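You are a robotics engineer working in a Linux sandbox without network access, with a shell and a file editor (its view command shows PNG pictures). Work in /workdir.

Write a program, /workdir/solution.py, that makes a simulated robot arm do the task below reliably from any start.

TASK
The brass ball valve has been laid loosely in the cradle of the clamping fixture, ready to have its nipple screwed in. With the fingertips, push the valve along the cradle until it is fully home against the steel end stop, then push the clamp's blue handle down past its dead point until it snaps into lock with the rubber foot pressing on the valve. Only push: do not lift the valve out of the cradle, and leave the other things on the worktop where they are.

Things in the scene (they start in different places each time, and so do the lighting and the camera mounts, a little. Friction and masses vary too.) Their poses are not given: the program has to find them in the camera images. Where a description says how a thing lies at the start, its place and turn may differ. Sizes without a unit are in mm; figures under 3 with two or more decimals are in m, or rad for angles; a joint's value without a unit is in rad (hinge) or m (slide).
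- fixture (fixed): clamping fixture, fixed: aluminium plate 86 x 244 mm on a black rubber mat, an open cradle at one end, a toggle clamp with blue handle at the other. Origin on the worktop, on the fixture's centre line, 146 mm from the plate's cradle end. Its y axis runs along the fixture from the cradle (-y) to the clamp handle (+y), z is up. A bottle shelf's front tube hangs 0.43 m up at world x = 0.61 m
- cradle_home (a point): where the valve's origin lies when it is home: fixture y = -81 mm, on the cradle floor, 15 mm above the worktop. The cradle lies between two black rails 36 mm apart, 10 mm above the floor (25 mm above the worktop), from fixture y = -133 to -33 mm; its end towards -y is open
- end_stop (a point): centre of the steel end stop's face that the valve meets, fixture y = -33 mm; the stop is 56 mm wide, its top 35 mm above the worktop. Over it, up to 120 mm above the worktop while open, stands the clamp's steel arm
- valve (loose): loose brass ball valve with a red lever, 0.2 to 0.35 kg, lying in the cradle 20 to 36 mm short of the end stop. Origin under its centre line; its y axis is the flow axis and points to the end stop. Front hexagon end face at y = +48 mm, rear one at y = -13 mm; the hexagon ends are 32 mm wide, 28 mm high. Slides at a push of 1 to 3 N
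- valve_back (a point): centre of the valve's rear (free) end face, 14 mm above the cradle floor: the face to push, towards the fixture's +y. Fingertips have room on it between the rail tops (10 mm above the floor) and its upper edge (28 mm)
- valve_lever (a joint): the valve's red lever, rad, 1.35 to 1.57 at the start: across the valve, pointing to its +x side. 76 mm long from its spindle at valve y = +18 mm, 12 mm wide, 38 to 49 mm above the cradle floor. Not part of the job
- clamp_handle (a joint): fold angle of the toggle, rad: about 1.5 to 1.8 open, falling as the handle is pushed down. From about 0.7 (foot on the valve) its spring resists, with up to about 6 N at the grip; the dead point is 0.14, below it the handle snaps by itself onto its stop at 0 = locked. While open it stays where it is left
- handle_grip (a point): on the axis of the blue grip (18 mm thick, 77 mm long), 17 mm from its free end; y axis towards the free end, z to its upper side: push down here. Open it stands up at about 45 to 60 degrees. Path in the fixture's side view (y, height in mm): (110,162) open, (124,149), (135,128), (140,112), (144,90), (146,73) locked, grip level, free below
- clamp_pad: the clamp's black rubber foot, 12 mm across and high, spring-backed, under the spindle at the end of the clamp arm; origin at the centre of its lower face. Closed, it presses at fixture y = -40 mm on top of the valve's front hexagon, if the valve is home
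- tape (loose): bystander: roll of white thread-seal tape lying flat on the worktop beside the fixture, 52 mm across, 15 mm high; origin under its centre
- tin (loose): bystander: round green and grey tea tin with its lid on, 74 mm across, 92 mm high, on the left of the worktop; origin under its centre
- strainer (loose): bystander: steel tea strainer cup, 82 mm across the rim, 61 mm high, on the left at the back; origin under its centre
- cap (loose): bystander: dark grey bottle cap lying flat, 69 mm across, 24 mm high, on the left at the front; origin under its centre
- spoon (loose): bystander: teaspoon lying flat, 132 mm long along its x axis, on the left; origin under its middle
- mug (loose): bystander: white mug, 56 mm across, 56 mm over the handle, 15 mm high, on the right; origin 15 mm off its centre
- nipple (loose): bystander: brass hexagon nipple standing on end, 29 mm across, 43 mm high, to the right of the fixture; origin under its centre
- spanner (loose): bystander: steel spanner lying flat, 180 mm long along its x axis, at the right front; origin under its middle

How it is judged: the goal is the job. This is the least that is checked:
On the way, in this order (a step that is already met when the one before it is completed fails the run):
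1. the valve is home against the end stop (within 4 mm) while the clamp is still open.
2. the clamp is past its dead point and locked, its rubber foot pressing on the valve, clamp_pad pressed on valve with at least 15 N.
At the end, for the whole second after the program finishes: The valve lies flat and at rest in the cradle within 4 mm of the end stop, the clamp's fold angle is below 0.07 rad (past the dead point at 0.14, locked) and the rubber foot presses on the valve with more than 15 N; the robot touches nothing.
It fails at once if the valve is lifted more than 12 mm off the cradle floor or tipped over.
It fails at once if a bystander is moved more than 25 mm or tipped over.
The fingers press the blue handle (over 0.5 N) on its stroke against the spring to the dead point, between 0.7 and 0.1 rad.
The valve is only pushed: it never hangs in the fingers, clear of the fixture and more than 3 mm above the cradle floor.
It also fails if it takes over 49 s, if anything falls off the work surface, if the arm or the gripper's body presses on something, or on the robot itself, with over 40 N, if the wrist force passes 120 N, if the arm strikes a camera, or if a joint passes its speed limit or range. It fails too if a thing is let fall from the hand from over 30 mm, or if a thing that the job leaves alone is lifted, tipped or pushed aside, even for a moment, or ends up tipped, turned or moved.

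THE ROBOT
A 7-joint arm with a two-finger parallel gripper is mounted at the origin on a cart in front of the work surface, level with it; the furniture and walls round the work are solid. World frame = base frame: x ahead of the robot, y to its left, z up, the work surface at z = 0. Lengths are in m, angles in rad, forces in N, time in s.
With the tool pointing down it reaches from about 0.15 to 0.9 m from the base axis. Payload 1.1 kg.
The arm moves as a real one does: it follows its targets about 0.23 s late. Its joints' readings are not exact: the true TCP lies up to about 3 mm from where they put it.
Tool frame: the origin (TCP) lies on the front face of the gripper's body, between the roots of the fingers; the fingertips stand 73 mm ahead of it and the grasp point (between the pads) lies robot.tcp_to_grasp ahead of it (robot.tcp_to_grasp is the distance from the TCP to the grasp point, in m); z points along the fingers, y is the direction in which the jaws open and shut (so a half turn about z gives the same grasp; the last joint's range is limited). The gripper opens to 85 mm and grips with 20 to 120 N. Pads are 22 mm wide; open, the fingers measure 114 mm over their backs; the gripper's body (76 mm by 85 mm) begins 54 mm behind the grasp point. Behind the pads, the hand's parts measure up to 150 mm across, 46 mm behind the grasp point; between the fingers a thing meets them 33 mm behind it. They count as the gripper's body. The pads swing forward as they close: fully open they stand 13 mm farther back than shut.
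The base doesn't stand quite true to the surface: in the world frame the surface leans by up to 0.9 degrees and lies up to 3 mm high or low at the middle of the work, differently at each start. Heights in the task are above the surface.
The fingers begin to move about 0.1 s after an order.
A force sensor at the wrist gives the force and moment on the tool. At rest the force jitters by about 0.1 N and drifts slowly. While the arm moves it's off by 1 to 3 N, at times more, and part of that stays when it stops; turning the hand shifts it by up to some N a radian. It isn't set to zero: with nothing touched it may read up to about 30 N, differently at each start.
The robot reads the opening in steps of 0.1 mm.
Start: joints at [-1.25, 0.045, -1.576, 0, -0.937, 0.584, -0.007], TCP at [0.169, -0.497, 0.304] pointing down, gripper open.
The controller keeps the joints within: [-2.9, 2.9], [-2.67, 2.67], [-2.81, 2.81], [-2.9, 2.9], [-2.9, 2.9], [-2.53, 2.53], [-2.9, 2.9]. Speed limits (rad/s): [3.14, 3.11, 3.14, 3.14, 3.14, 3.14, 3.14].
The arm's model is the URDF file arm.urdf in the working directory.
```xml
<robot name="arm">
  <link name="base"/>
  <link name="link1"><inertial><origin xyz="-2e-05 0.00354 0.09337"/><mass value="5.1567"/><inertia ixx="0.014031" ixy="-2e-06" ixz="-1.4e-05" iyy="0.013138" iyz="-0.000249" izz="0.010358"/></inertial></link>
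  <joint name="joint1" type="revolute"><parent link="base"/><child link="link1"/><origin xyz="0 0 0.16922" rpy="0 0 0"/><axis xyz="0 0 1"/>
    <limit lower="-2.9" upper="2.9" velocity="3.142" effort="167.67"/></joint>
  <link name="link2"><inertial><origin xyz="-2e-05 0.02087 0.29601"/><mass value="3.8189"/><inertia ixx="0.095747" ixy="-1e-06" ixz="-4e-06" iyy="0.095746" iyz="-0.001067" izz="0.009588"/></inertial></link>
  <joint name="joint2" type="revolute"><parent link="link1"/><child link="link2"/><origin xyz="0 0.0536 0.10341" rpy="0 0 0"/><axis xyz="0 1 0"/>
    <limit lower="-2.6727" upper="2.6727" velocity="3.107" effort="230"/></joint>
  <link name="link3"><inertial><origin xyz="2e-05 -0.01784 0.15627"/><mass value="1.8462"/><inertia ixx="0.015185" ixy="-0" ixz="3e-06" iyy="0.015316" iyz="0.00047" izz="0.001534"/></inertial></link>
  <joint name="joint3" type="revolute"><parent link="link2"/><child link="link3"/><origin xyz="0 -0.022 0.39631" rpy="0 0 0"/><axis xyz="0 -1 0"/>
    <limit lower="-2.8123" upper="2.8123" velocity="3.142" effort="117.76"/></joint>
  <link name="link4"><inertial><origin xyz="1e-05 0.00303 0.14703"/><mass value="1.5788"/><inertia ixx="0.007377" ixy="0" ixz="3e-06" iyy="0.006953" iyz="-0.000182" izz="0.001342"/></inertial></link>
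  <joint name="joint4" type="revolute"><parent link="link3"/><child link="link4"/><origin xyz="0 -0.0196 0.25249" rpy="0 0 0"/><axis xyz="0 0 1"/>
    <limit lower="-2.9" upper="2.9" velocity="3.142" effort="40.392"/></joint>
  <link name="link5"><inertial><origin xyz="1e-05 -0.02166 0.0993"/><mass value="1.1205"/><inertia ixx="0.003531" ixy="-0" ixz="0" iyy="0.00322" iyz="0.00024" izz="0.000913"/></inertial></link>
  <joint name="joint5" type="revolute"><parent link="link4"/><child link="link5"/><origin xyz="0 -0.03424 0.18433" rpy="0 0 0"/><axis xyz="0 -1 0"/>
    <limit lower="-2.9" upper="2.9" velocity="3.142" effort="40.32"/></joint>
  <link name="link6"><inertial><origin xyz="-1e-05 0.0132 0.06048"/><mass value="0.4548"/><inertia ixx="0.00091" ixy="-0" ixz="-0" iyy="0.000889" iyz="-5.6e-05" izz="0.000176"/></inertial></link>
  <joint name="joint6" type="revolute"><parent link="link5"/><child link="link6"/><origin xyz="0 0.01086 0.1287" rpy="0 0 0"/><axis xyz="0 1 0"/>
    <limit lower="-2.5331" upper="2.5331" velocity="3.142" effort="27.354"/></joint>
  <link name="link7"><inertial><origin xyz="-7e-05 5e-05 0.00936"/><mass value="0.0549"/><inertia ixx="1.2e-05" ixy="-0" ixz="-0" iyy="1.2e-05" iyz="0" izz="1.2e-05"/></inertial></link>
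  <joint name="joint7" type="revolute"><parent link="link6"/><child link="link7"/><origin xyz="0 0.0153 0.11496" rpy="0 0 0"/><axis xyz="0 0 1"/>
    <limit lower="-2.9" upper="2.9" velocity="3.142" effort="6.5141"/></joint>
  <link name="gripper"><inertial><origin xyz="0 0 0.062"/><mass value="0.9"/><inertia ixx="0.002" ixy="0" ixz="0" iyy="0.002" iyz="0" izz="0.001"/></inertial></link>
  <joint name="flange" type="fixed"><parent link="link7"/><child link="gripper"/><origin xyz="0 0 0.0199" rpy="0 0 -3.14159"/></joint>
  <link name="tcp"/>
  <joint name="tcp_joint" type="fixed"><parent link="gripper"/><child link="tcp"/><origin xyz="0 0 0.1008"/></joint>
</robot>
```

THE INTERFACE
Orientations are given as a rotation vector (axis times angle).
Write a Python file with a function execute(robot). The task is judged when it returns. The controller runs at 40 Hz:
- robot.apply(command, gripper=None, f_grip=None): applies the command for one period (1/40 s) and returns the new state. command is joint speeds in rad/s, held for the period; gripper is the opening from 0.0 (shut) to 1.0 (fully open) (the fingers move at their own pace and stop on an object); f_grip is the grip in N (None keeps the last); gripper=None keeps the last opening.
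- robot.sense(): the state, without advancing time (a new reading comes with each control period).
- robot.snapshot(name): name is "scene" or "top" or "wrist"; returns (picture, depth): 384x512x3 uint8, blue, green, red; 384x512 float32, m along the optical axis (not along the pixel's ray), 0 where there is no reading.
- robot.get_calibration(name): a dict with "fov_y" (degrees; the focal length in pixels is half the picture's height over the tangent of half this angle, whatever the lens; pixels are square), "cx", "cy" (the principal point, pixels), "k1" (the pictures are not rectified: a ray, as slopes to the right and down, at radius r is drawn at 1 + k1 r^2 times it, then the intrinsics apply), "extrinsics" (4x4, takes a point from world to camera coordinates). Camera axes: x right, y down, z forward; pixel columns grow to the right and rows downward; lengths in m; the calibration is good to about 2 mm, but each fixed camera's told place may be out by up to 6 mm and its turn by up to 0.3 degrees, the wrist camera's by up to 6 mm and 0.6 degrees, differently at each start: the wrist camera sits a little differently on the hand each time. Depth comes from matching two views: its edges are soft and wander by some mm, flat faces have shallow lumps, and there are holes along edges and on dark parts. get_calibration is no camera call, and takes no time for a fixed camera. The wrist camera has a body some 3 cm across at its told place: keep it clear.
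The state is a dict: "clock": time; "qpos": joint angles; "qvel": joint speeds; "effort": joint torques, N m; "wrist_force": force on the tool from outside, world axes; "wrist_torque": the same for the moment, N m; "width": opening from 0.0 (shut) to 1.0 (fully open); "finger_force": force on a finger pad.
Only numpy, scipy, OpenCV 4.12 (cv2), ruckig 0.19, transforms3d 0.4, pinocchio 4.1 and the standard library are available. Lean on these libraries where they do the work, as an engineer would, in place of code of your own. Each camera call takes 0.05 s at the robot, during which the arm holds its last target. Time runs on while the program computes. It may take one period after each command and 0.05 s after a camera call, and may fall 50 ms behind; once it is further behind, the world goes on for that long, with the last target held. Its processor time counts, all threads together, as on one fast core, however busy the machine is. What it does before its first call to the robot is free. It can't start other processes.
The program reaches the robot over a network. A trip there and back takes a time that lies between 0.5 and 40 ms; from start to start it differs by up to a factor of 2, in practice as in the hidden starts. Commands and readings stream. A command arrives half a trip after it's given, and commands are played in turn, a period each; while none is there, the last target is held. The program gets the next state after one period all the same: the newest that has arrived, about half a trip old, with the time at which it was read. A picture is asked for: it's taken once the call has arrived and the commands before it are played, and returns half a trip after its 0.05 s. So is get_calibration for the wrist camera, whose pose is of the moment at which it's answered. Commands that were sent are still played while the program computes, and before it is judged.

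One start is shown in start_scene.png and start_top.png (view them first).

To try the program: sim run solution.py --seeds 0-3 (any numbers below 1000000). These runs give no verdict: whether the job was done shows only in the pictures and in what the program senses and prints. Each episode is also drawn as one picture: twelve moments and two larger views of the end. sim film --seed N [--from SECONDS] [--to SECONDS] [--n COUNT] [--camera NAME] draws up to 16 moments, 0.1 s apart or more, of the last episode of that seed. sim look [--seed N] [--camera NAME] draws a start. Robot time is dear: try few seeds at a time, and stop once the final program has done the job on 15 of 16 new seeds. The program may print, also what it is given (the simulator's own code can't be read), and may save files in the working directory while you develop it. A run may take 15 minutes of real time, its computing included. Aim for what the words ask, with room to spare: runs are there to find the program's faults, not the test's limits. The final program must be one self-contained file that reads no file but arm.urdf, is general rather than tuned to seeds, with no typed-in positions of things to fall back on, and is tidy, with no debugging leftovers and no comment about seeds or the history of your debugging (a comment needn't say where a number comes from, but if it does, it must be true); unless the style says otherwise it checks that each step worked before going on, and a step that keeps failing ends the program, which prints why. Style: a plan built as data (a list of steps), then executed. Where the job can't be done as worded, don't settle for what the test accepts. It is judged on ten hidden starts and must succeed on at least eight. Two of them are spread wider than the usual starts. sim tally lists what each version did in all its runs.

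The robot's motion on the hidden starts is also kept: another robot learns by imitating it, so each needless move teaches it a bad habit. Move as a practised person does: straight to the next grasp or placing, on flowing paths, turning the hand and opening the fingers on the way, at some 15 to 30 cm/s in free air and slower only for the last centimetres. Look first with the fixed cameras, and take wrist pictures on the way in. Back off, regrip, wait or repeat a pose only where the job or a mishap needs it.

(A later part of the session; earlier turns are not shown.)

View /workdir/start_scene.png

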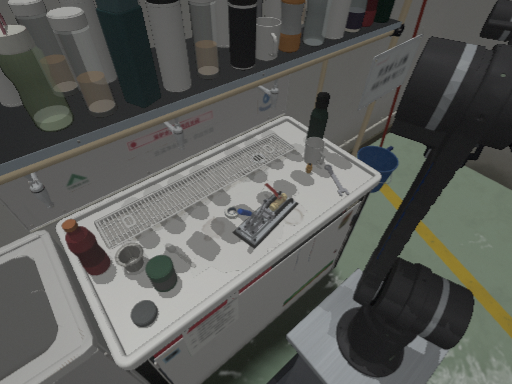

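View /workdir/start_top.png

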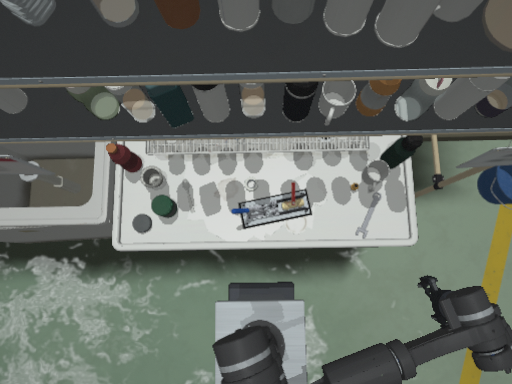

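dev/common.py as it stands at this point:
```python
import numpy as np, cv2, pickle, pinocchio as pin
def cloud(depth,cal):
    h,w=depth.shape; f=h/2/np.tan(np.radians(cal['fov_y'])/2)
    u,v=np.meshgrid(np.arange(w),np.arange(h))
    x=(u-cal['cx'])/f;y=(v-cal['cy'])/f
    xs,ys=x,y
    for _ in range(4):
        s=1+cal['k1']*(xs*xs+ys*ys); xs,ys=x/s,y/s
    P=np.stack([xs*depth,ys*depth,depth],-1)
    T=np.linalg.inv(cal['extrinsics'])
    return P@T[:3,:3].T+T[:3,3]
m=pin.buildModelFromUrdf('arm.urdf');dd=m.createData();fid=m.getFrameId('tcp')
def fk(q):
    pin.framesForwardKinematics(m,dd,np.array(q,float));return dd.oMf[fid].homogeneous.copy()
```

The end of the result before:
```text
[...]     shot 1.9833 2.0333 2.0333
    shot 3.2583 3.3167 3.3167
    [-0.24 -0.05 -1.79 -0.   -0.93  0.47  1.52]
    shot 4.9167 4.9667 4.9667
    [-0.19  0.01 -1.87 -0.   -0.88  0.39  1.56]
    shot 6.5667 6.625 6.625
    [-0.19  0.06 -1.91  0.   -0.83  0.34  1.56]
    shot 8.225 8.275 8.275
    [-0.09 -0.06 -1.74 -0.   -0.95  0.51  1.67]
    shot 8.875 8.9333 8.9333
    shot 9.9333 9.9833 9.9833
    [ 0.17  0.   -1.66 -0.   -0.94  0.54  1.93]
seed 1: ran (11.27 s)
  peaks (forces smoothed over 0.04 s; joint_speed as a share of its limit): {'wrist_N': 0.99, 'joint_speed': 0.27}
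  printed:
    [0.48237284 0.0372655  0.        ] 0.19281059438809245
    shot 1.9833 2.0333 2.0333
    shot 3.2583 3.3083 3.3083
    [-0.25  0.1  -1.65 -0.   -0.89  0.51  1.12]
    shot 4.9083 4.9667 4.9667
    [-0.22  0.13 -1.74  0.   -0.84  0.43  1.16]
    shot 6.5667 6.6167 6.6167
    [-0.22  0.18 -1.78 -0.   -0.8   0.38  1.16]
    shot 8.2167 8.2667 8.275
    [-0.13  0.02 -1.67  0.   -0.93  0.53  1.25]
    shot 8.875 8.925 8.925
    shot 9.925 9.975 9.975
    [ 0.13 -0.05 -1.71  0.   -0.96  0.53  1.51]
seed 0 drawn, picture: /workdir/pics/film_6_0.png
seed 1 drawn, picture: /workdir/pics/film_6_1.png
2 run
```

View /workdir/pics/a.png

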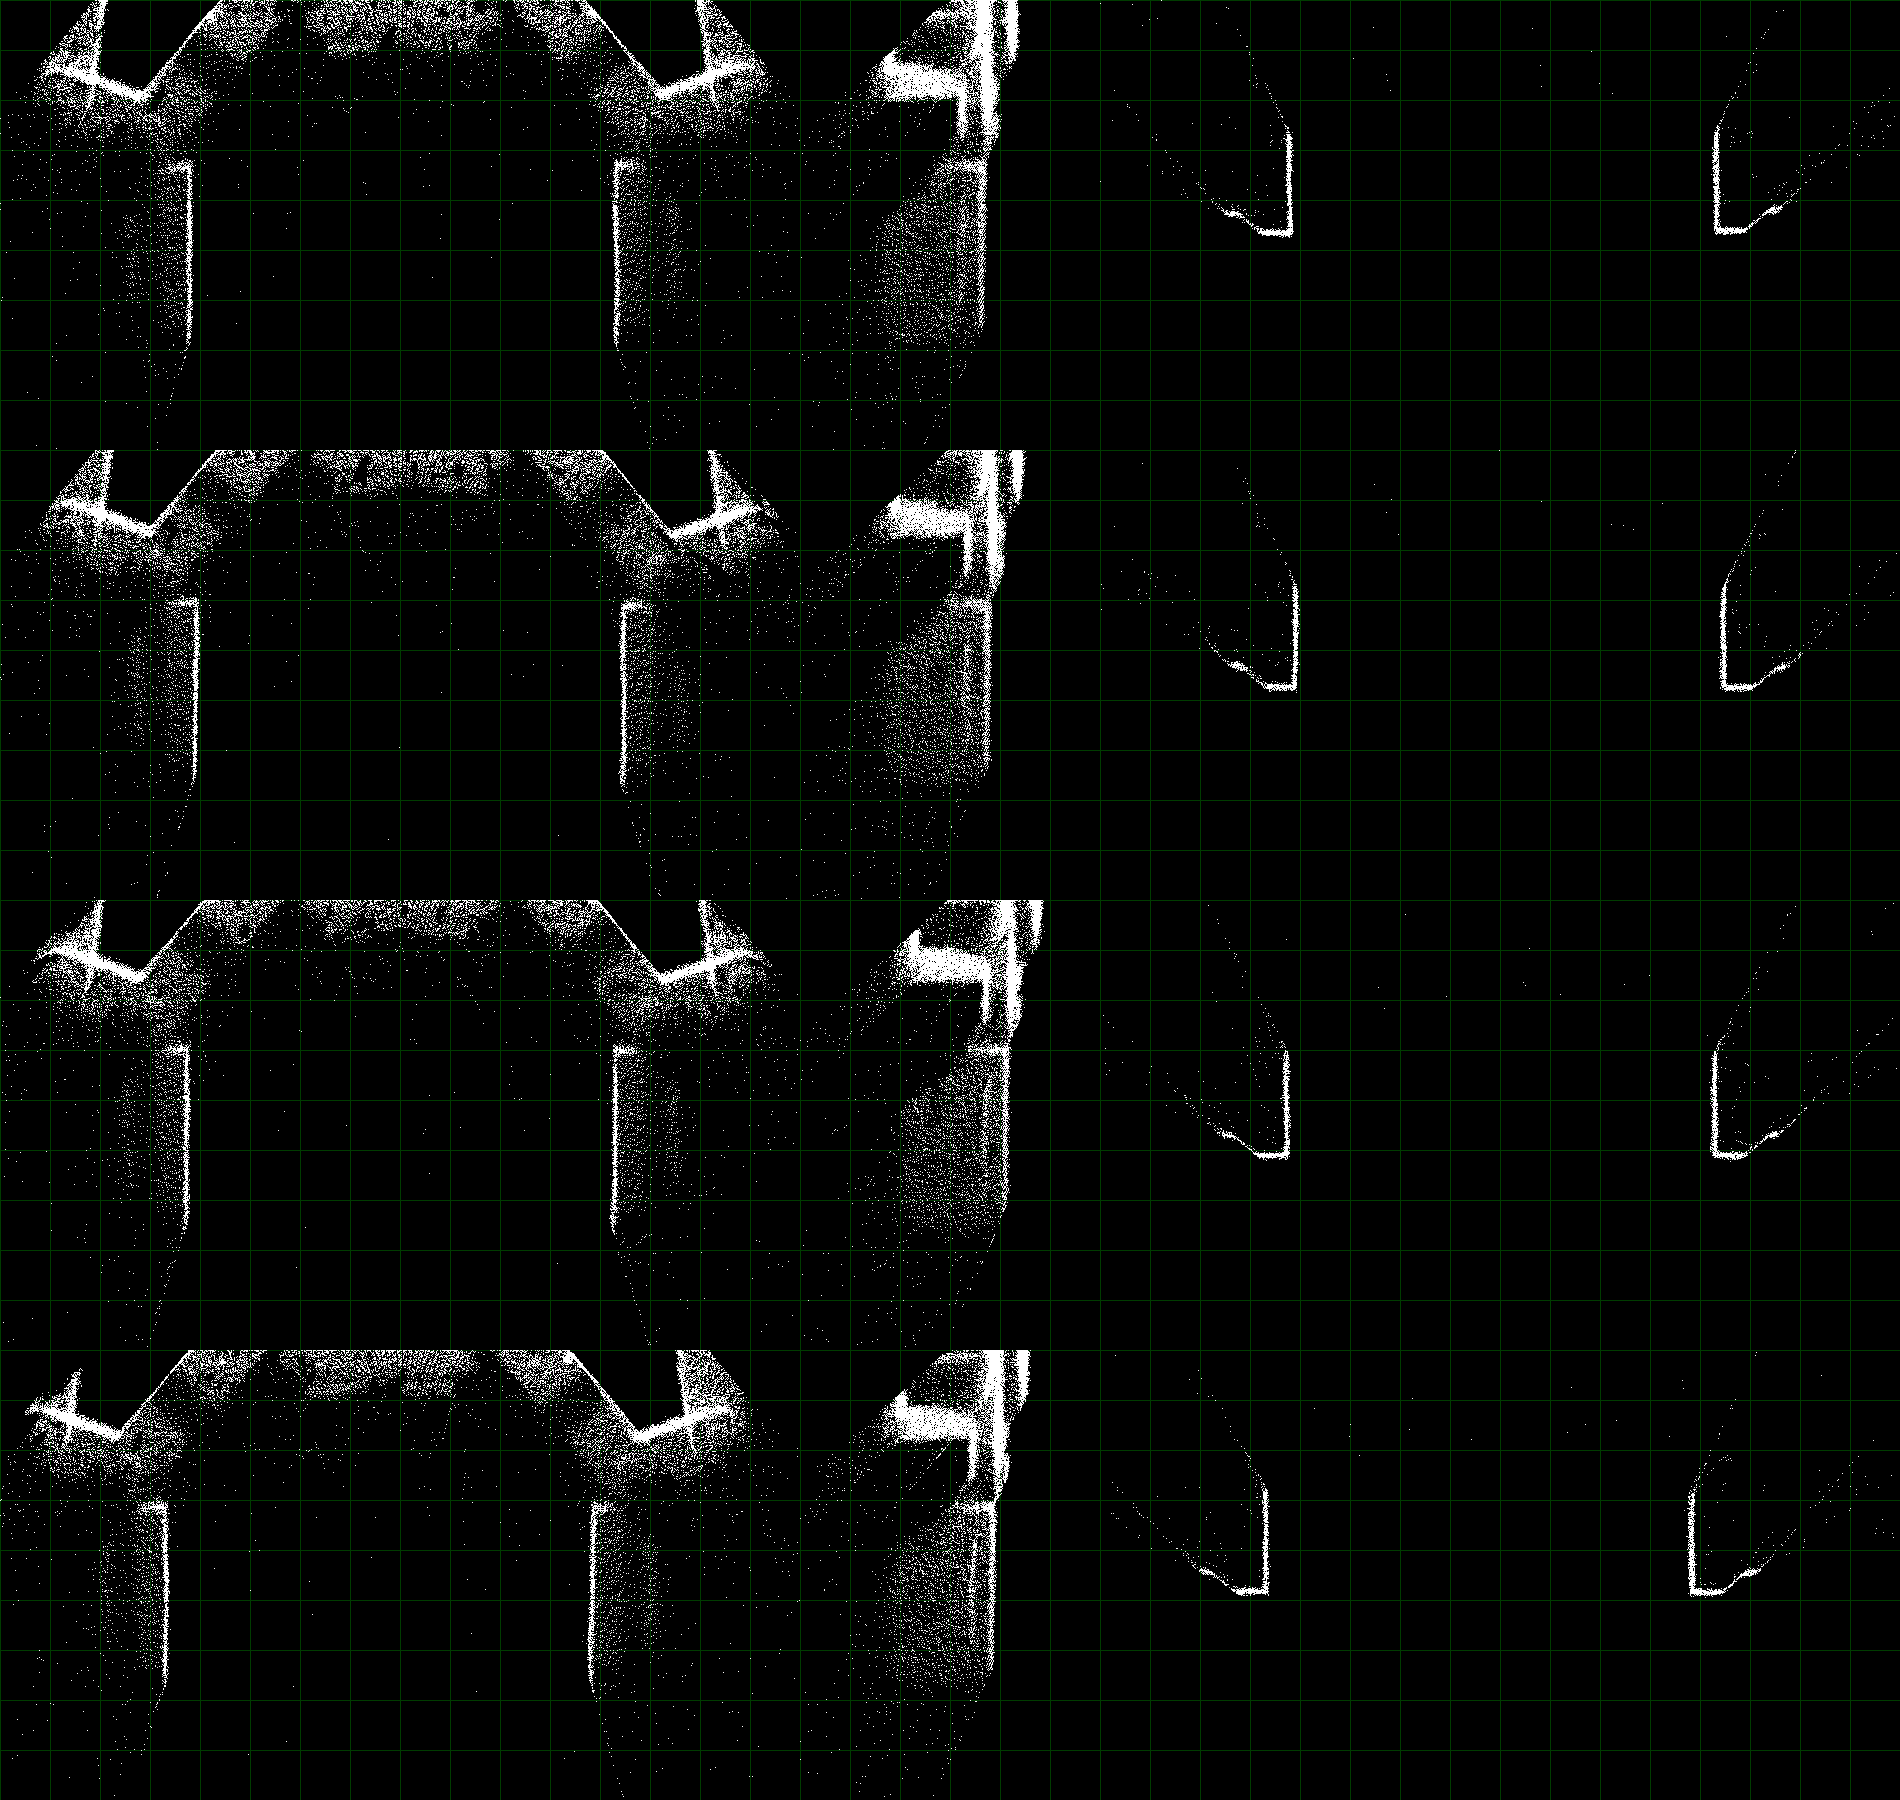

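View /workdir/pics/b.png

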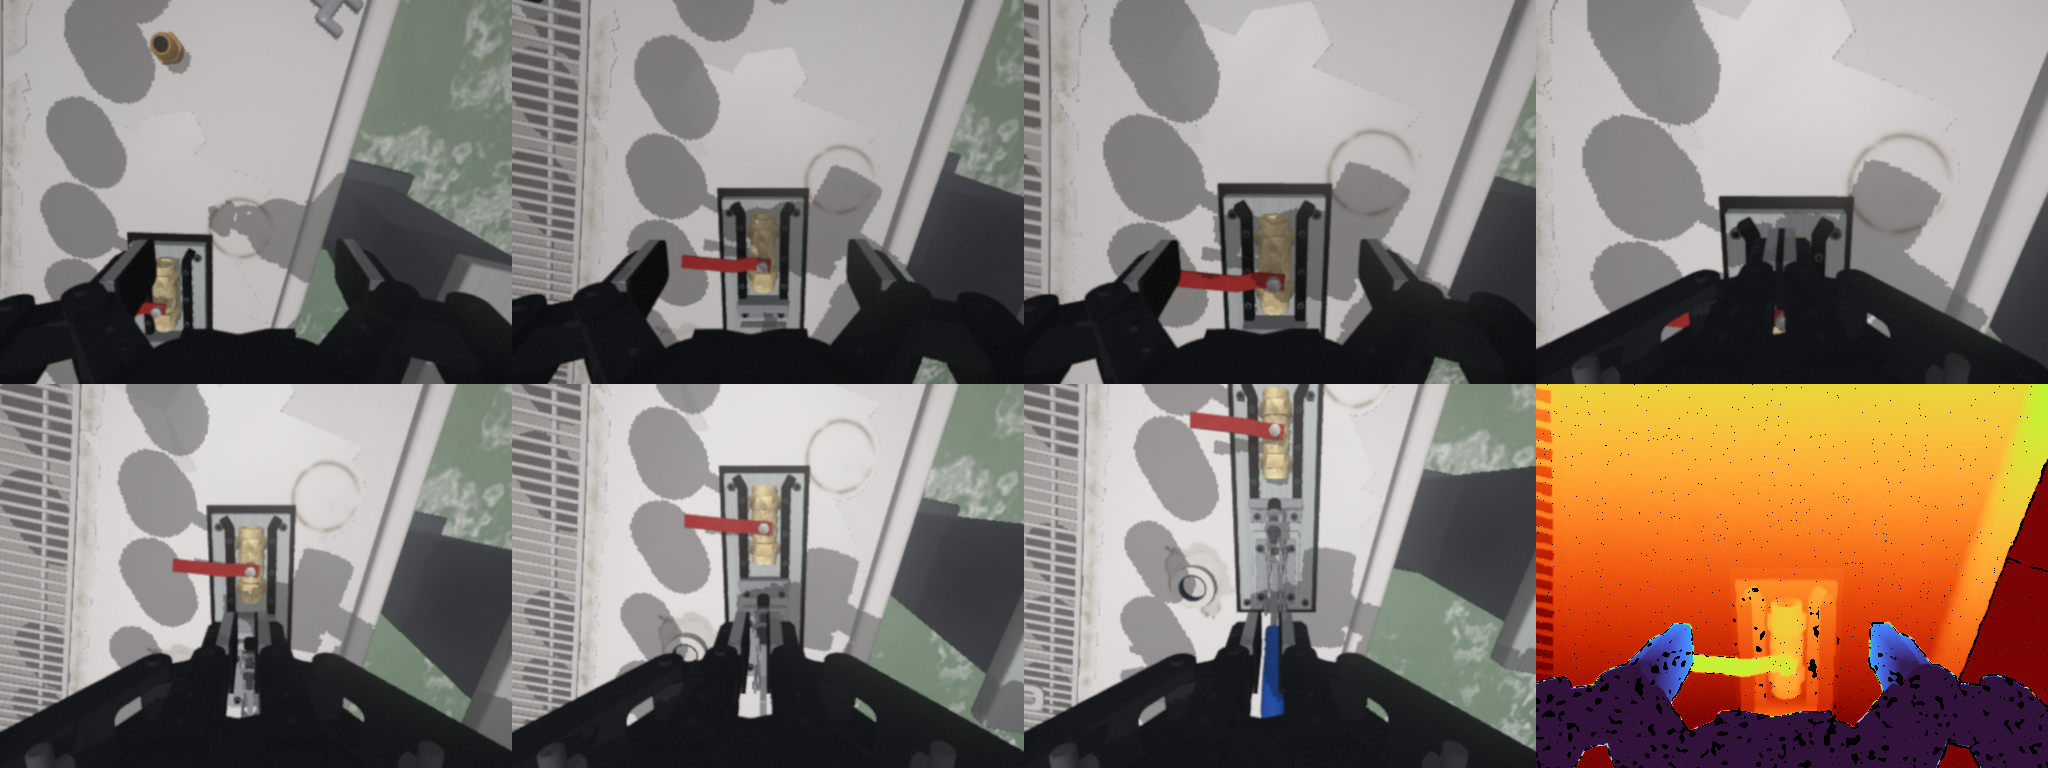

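```bash
cd /workdir; cat > dev/v5.py <<'E'
from common import *
import sys
rows=[]
for k,j in ((0,1),(0,2),(0,6),(1,2),(1,6)):
    D=pickle.load(open(f'data/e{k}.pkl','rb'));o,yaw=D['fix'];R=pin.rpy.rpyToMatrix(0,0,yaw)
    (im,dep),cal,*_=D['pics'][j]
    W=cloud(dep,cal);P=((W-o)@R*1000)
    ok=(dep>.17)
    p=P[ok];c=im[ok];od=np.argsort(p[:,2]);p=p[od];c=c[od]
    A=np.zeros((360,950,3),'u1');B=A.copy()
    for g in range(0,950,80): cv2.line(B,(g,0),(g,360),(0,60,0));cv2.line(B,(0,340-g),(950,340-g),(0,60,0))
    for (x,y,z),cc in zip(p,c):
        if abs(x)<46 and -170<y<70:
            cv2.circle(A,(int((y+160)*4),int(180+x*4)),2,cc.tolist(),-1)
            if abs(x+2)<12: cv2.circle(B,(int((y+160)*4),int(340-z*4)),1,cc.tolist(),-1)
    for g in range(0,950,80): cv2.line(A,(g,0),(g,20),(0,255,0))
    rows.append(np.hstack([A,B]))
cv2.imwrite('pics/a.png',np.vstack(rows))
E
python dev/v5.py
```

View /workdir/pics/a.png

View /workdir/pics/film_6_0.png

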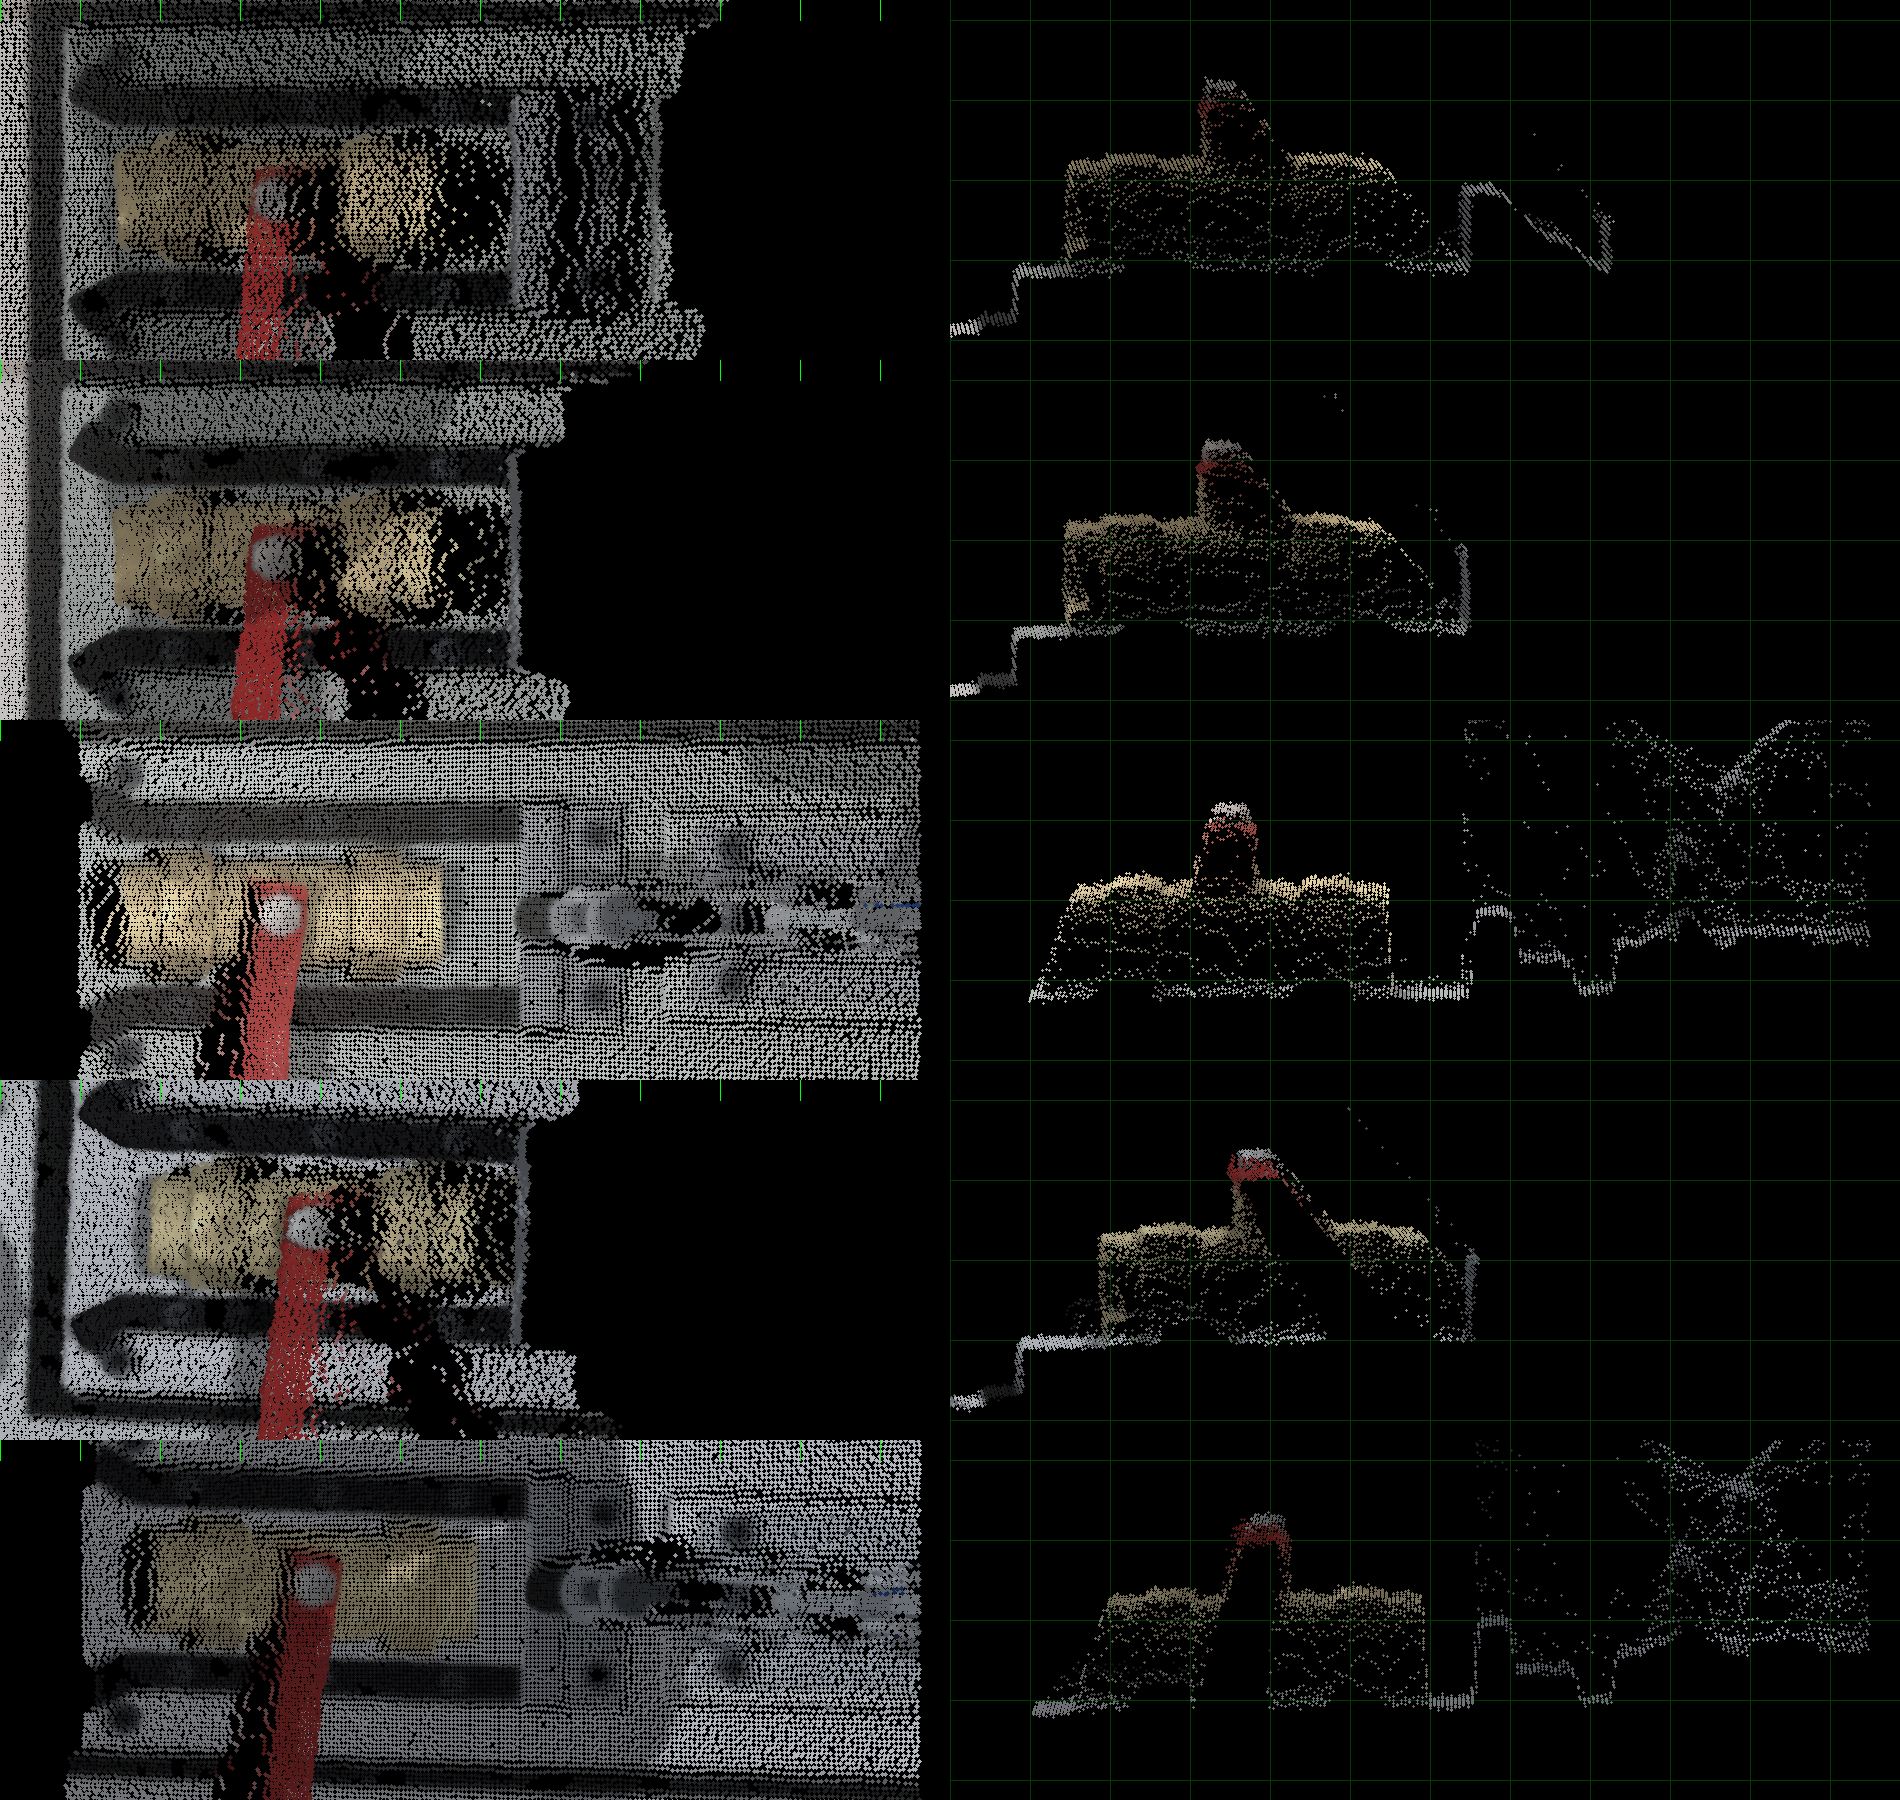

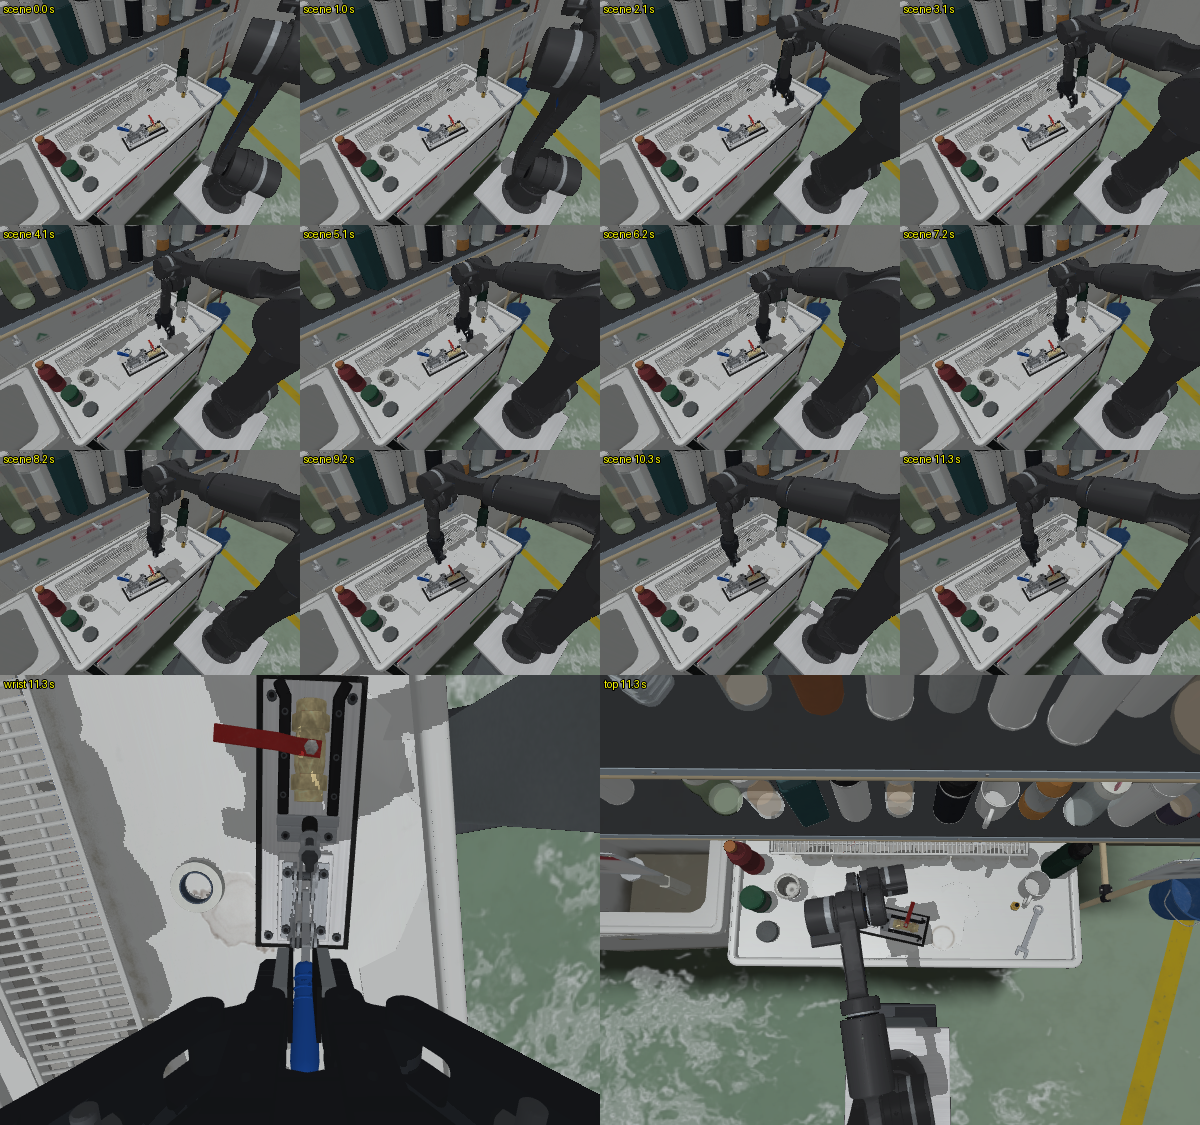

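```bash
cd /workdir; cat > dev/v6.py <<'E'
from common import *
np.set_printoptions(precision=2,suppress=True,linewidth=200)
D=pickle.load(open('data/e0.pkl','rb'))
L=D['log']
c=np.array([fk(q)[:3,3] for q,s in L])*1000;a=np.array([fk(s['qpos'])[:3,3] for q,s in L])*1000;t=np.array([s['clock'] for q,s in L]);F=np.array([s['wrist_force'] for q,s in L])
for i in list(range(66,130,2))+list(range(124,200,4)): print(i,round(t[i],3),c[i],a[i]-c[i],(a[i]-a[i-1])/(t[i]-t[i-1]),F[i]-F[0],round(L[i][1]['width'],2))
print([round(s['width'],2) for q,s in L[186:235]])
from scipy.optimize import least_squares
from scipy.signal import lsim
def sim(p,x,t):
    tt=np.arange(t[0],t[-1],.005);u=np.interp(tt-p[0],t,x)
    return np.interp(t,tt,lsim(([1],np.convolve([p[1],1],[p[2],1])),u-u[0],tt-tt[0])[1]+u[0])
r=least_squares(lambda p:sim(p,c[:,2],t)-a[:,2]-p[3],[.1,.08,.04,0]);print(r.x*1000,r.fun.std())
E
python dev/v6.py; python -c "
import ruckig;print([a for a in dir(ruckig.Trajectory) if a[0]!='_'])"
```

```text
66 1.783 [ 444.13 -204.8   255.34] [-50.21 -52.27  10.63] [219.2  268.78 -67.43] [-1.21  0.83  0.65] 1.0
68 1.833 [ 453.94 -194.38  253.63] [-49.14 -49.69   9.33] [217.92 256.35 -57.35] [-0.13  0.75  1.81] 1.0
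70 1.883 [ 463.08 -184.67  252.03] [-47.29 -47.14   8.56] [219.46 241.56 -44.49] [-0.92  1.22  1.63] 1.0
72 1.933 [ 471.51 -175.72  250.57] [-44.93 -44.47   8.07] [213.84 229.33 -37.55] [ 1.41  0.83 -0.51] 1.0
74 1.983 [ 479.18 -167.57  249.23] [-42.25 -41.59   7.65] [204.64 217.55 -34.53] [-0.58  0.14  0.53] 1.0
76 2.083 [ 486.08 -160.25  248.03] [-30.51 -29.1    5.64] [168.48 180.44 -30.23] [1.49 1.74 0.02] 1.0
78 2.133 [ 492.18 -153.76  246.97] [-29.34 -27.66   5.33] [139.23 152.36 -26.43] [-1.27  1.71 -0.22] 1.0
80 2.183 [ 497.49 -148.13  246.04] [-28.14 -26.26   5.08] [128.51 137.66 -22.49] [ 0.57  0.93 -0.4 ] 1.0
82 2.233 [ 502.01 -143.33  245.25] [-26.37 -24.47   4.83] [125.14 129.88 -20.21] [ 1.54  0.4  -0.45] 1.0
84 2.283 [ 505.75 -139.35  244.6 ] [-24.05 -22.21   4.51] [119.49 123.14 -19.25] [0.9  0.43 1.01] 1.0
86 2.333 [ 508.76 -136.16  244.08] [-21.57 -19.5    4.11] [106.75 116.06 -18.37] [ 0.01 -0.05  0.5 ] 1.0
88 2.383 [ 511.07 -133.7   243.67] [-18.92 -16.56   3.64] [ 96.84 104.81 -17.01] [0.12 0.65 0.43] 1.0
90 2.433 [ 512.76 -131.91  243.38] [-16.02 -13.68   3.21] [ 90.2   88.96 -13.58] [-0.84 -0.63  0.02] 1.0
92 2.483 [ 513.88 -130.71  243.19] [-12.89 -11.02   2.83] [ 82.98  73.28 -11.16] [ 0.31  0.44 -0.43] 1.0
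94 2.533 [ 514.55 -130.01  243.07] [-9.88 -8.6   2.41] [ 69.68  59.15 -10.57] [-0.34  0.9   0.3 ] 1.0
96 2.583 [ 514.86 -129.68  243.02] [-7.25 -6.43  1.97] [55.08 46.79 -9.62] [0.11 0.78 0.05] 1.0
98 2.633 [ 514.94 -129.59  243.  ] [-5.09 -4.61  1.57] [41.59 35.27 -8.  ] [-0.03  0.19  0.42] 1.0
100 2.683 [ 514.95 -129.58  243.  ] [-3.46 -3.2   1.23] [30.18 25.56 -6.07] [ 0.03 -0.36  0.38] 1.0
102 2.733 [ 514.95 -129.58  243.  ] [-2.31 -2.23  1.  ] [21.06 17.48 -3.99] [-0.59  0.01  0.1 ] 1.0
104 2.783 [ 514.95 -129.58  243.  ] [-1.51 -1.59  0.87] [14.4  11.53 -2.37] [-0.26  0.32  0.62] 1.0
106 2.833 [ 514.95 -129.58  243.  ] [-0.97 -1.18  0.81] [ 9.85  7.12 -0.8 ] [-0.23  0.24 -0.03] 1.0
108 2.883 [ 514.95 -129.58  243.  ] [-0.6  -0.91  0.79] [ 6.81  4.66 -0.26] [-0.71  0.17  0.22] 1.0
110 2.933 [ 514.95 -129.58  243.  ] [-0.34 -0.73  0.77] [ 4.57  2.91 -0.07] [-0.74 -0.12  0.35] 1.0
112 2.983 [ 514.95 -129.58  243.  ] [-0.15 -0.59  0.78] [ 3.28  2.38 -0.1 ] [-0.74  0.06  0.01] 1.0
114 3.033 [ 514.95 -129.58  243.  ] [-0.02 -0.49  0.77] [ 2.45  1.99 -0.21] [-0.2   0.22  0.23] 1.0
116 3.083 [ 514.95 -129.58  243.  ] [ 0.08 -0.41  0.76] [ 1.81  1.49 -0.3 ] [-0.29 -0.21  0.12] 1.0
118 3.133 [ 514.95 -129.58  243.  ] [ 0.15 -0.34  0.75] [ 1.41  1.32 -0.12] [-0.82 -0.04  0.58] 1.0
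120 3.183 [ 514.95 -129.58  243.  ] [ 0.21 -0.28  0.73] [ 1.03  1.09 -0.34] [-0.42  0.24  0.23] 1.0
122 3.233 [ 514.95 -129.58  243.  ] [ 0.25 -0.23  0.73] [ 0.8   0.82 -0.2 ] [-0.23  0.04  0.01] 1.0
124 3.333 [ 514.95 -129.58  242.99] [ 0.3  -0.16  0.71] [ 0.51  0.73 -0.22] [-0.45 -0.02  0.08] 1.0
126 3.383 [ 514.93 -129.51  242.77] [ 0.33 -0.21  0.92] [0.34 0.66 0.03] [-0.4  -0.08 -0.03] 1.0
128 3.433 [ 514.89 -129.27  242.04] [ 0.4  -0.43  1.65] [ 0.49  0.53 -0.25] [-0.68  0.01  0.17] 1.0
124 3.333 [ 514.95 -129.58  242.99] [ 0.3  -0.16  0.71] [ 0.51  0.73 -0.22] [-0.45 -0.02  0.08] 1.0
128 3.433 [ 514.89 -129.27  242.04] [ 0.4  -0.43  1.65] [ 0.49  0.53 -0.25] [-0.68  0.01  0.17] 1.0
132 3.533 [ 514.65 -128.04  238.26] [ 0.76 -1.56  5.35] [ 2.14  1.79 -1.13] [-0.74  0.1   0.18] 1.0
136 3.633 [ 514.19 -125.7   231.14] [ 1.75 -3.5  12.17] [ 7.54  5.69 -4.48] [-0.12 -0.03 -0.17] 1.0
140 3.733 [ 513.56 -122.49  221.31] [ 3.18 -5.66 19.12] [  3.63  14.93 -49.36] [0.05 0.01 0.26] 1.0
144 3.833 [ 512.85 -118.85  210.19] [ 2.96 -6.93 22.53] [-13.12  27.46 -89.65] [-0.43 -0.08 -0.05] 1.0
148 3.933 [ 512.17 -115.36  199.51] [ 2.39 -7.27 23.13] [ -11.28   33.12 -104.85] [-1.32  0.05 -1.18] 1.0
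152 4.033 [ 511.62 -112.54  190.9 ] [ 1.92 -6.68 21.06] [  -9.42   34.41 -106.24] [-0.48  0.66 -0.46] 1.0
156 4.133 [ 511.27 -110.75  185.43] [ 1.43 -5.22 16.54] [ -7.68  30.79 -94.38] [-0.09  0.06  0.06] 1.0
160 4.233 [ 511.13 -110.03  183.23] [ 0.92 -3.3  10.66] [ -5.5   23.31 -71.19] [ 0.   -0.57 -0.43] 1.0
164 4.333 [ 511.12 -109.95  183.  ] [ 0.57 -1.64  5.54] [ -2.33  13.86 -42.47] [-0.54 -0.1   0.26] 1.0
168 4.433 [ 511.12 -109.95  183.  ] [ 0.5  -0.76  2.85] [  0.51   6.04 -18.54] [-0.37 -0.28  0.07] 1.0
172 4.533 [ 511.12 -109.95  183.  ] [ 0.6  -0.44  1.79] [ 0.87  2.18 -7.26] [-0.25 -0.15 -0.07] 1.0
176 4.633 [ 511.12 -109.95  183.  ] [ 0.64 -0.31  1.35] [ 0.11  0.97 -3.42] [ 0.01 -0.02 -0.02] 1.0
180 4.733 [ 511.12 -109.95  183.  ] [ 0.6  -0.23  1.09] [-0.44  0.71 -2.16] [-0.35 -0.29  0.11] 1.0
184 4.833 [ 511.12 -109.95  183.  ] [ 0.56 -0.18  0.92] [-0.34  0.37 -1.3 ] [-0.36 -0.1   0.29] 1.0
188 4.992 [ 511.12 -109.95  182.99] [ 0.51 -0.12  0.77] [-0.26  0.34 -0.8 ] [-0.5  -0.44  0.26] 1.0
192 5.092 [ 511.12 -109.95  182.36] [ 0.5  -0.1   1.36] [ 0.25  0.25 -0.19] [-0.43 -0.27  0.23] 0.97
196 5.192 [ 511.12 -109.95  179.84] [ 0.49 -0.09  3.66] [ 0.7  -0.13 -4.03] [-0.42 -0.21  0.74] 0.82
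[1.0, 1.0, 1.0, 1.0, 1.0, 1.0, 0.97, 0.94, 0.9, 0.86, 0.82, 0.78, 0.73, 0.69, 0.65, 0.6, 0.56, 0.51, 0.47, 0.42, 0.38, 0.33, 0.28, 0.24, 0.19, 0.14, 0.1, 0.05, 0.01, 0.0, 0.0, 0.0, 0.0, 0.0, 0.0, 0.0, 0.0, 0.0, 0.0, 0.0, 0.0, 0.0, 0.0, 0.0, 0.0, 0.0, 0.0, 0.0, 0.0]
[ 125.93   92.33    0.   -158.06] 0.8855967777868481
scipy/optimize/_lsq/trf.py:527: RuntimeWarning: overflow encountered in dot
  cost_new = 0.5 * np.dot(f_new, f_new)
scipy/signal/_ltisys.py:1970: RuntimeWarning: overflow encountered in matmul
  xout[i] = xout[i-1] @ Ad + U[i-1] @ Bd0 + U[i] @ Bd1
scipy/signal/_ltisys.py:1972: RuntimeWarning: overflow encountered in matmul
  yout = squeeze(xout @ C.T) + squeeze(U @ D.T)
scipy/signal/_ltisys.py:1972: RuntimeWarning: invalid value encountered in matmul
  yout = squeeze(xout @ C.T) + squeeze(U @ D.T)
scipy/linalg/_matfuncs.py:389: RuntimeWarning: overflow encountered in matmul
  eAw = eAw @ eAw
scipy/signal/_ltisys.py:1968: RuntimeWarning: invalid value encountered in subtract
  Bd0 = expMT[n_states:n_states + n_inputs, :n_states] - Bd1
scipy/signal/_ltisys.py:1970: RuntimeWarning: invalid value encountered in matmul
  xout[i] = xout[i-1] @ Ad + U[i-1] @ Bd0 + U[i] @ Bd1
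scipy/linalg/_matfuncs.py:389: RuntimeWarning: invalid value encountered in matmul
  eAw = eAw @ eAw
Traceback (most recent call last):
  File "<string>", line 2, in <module>
    import ruckig;print([a for a in dir(ruckig.Trajectory) if a[0]!='_'])
    ^^^^^^^^^^^^^
ImportError: libstdc++.so.6: cannot open shared object file: No such file or directory
```

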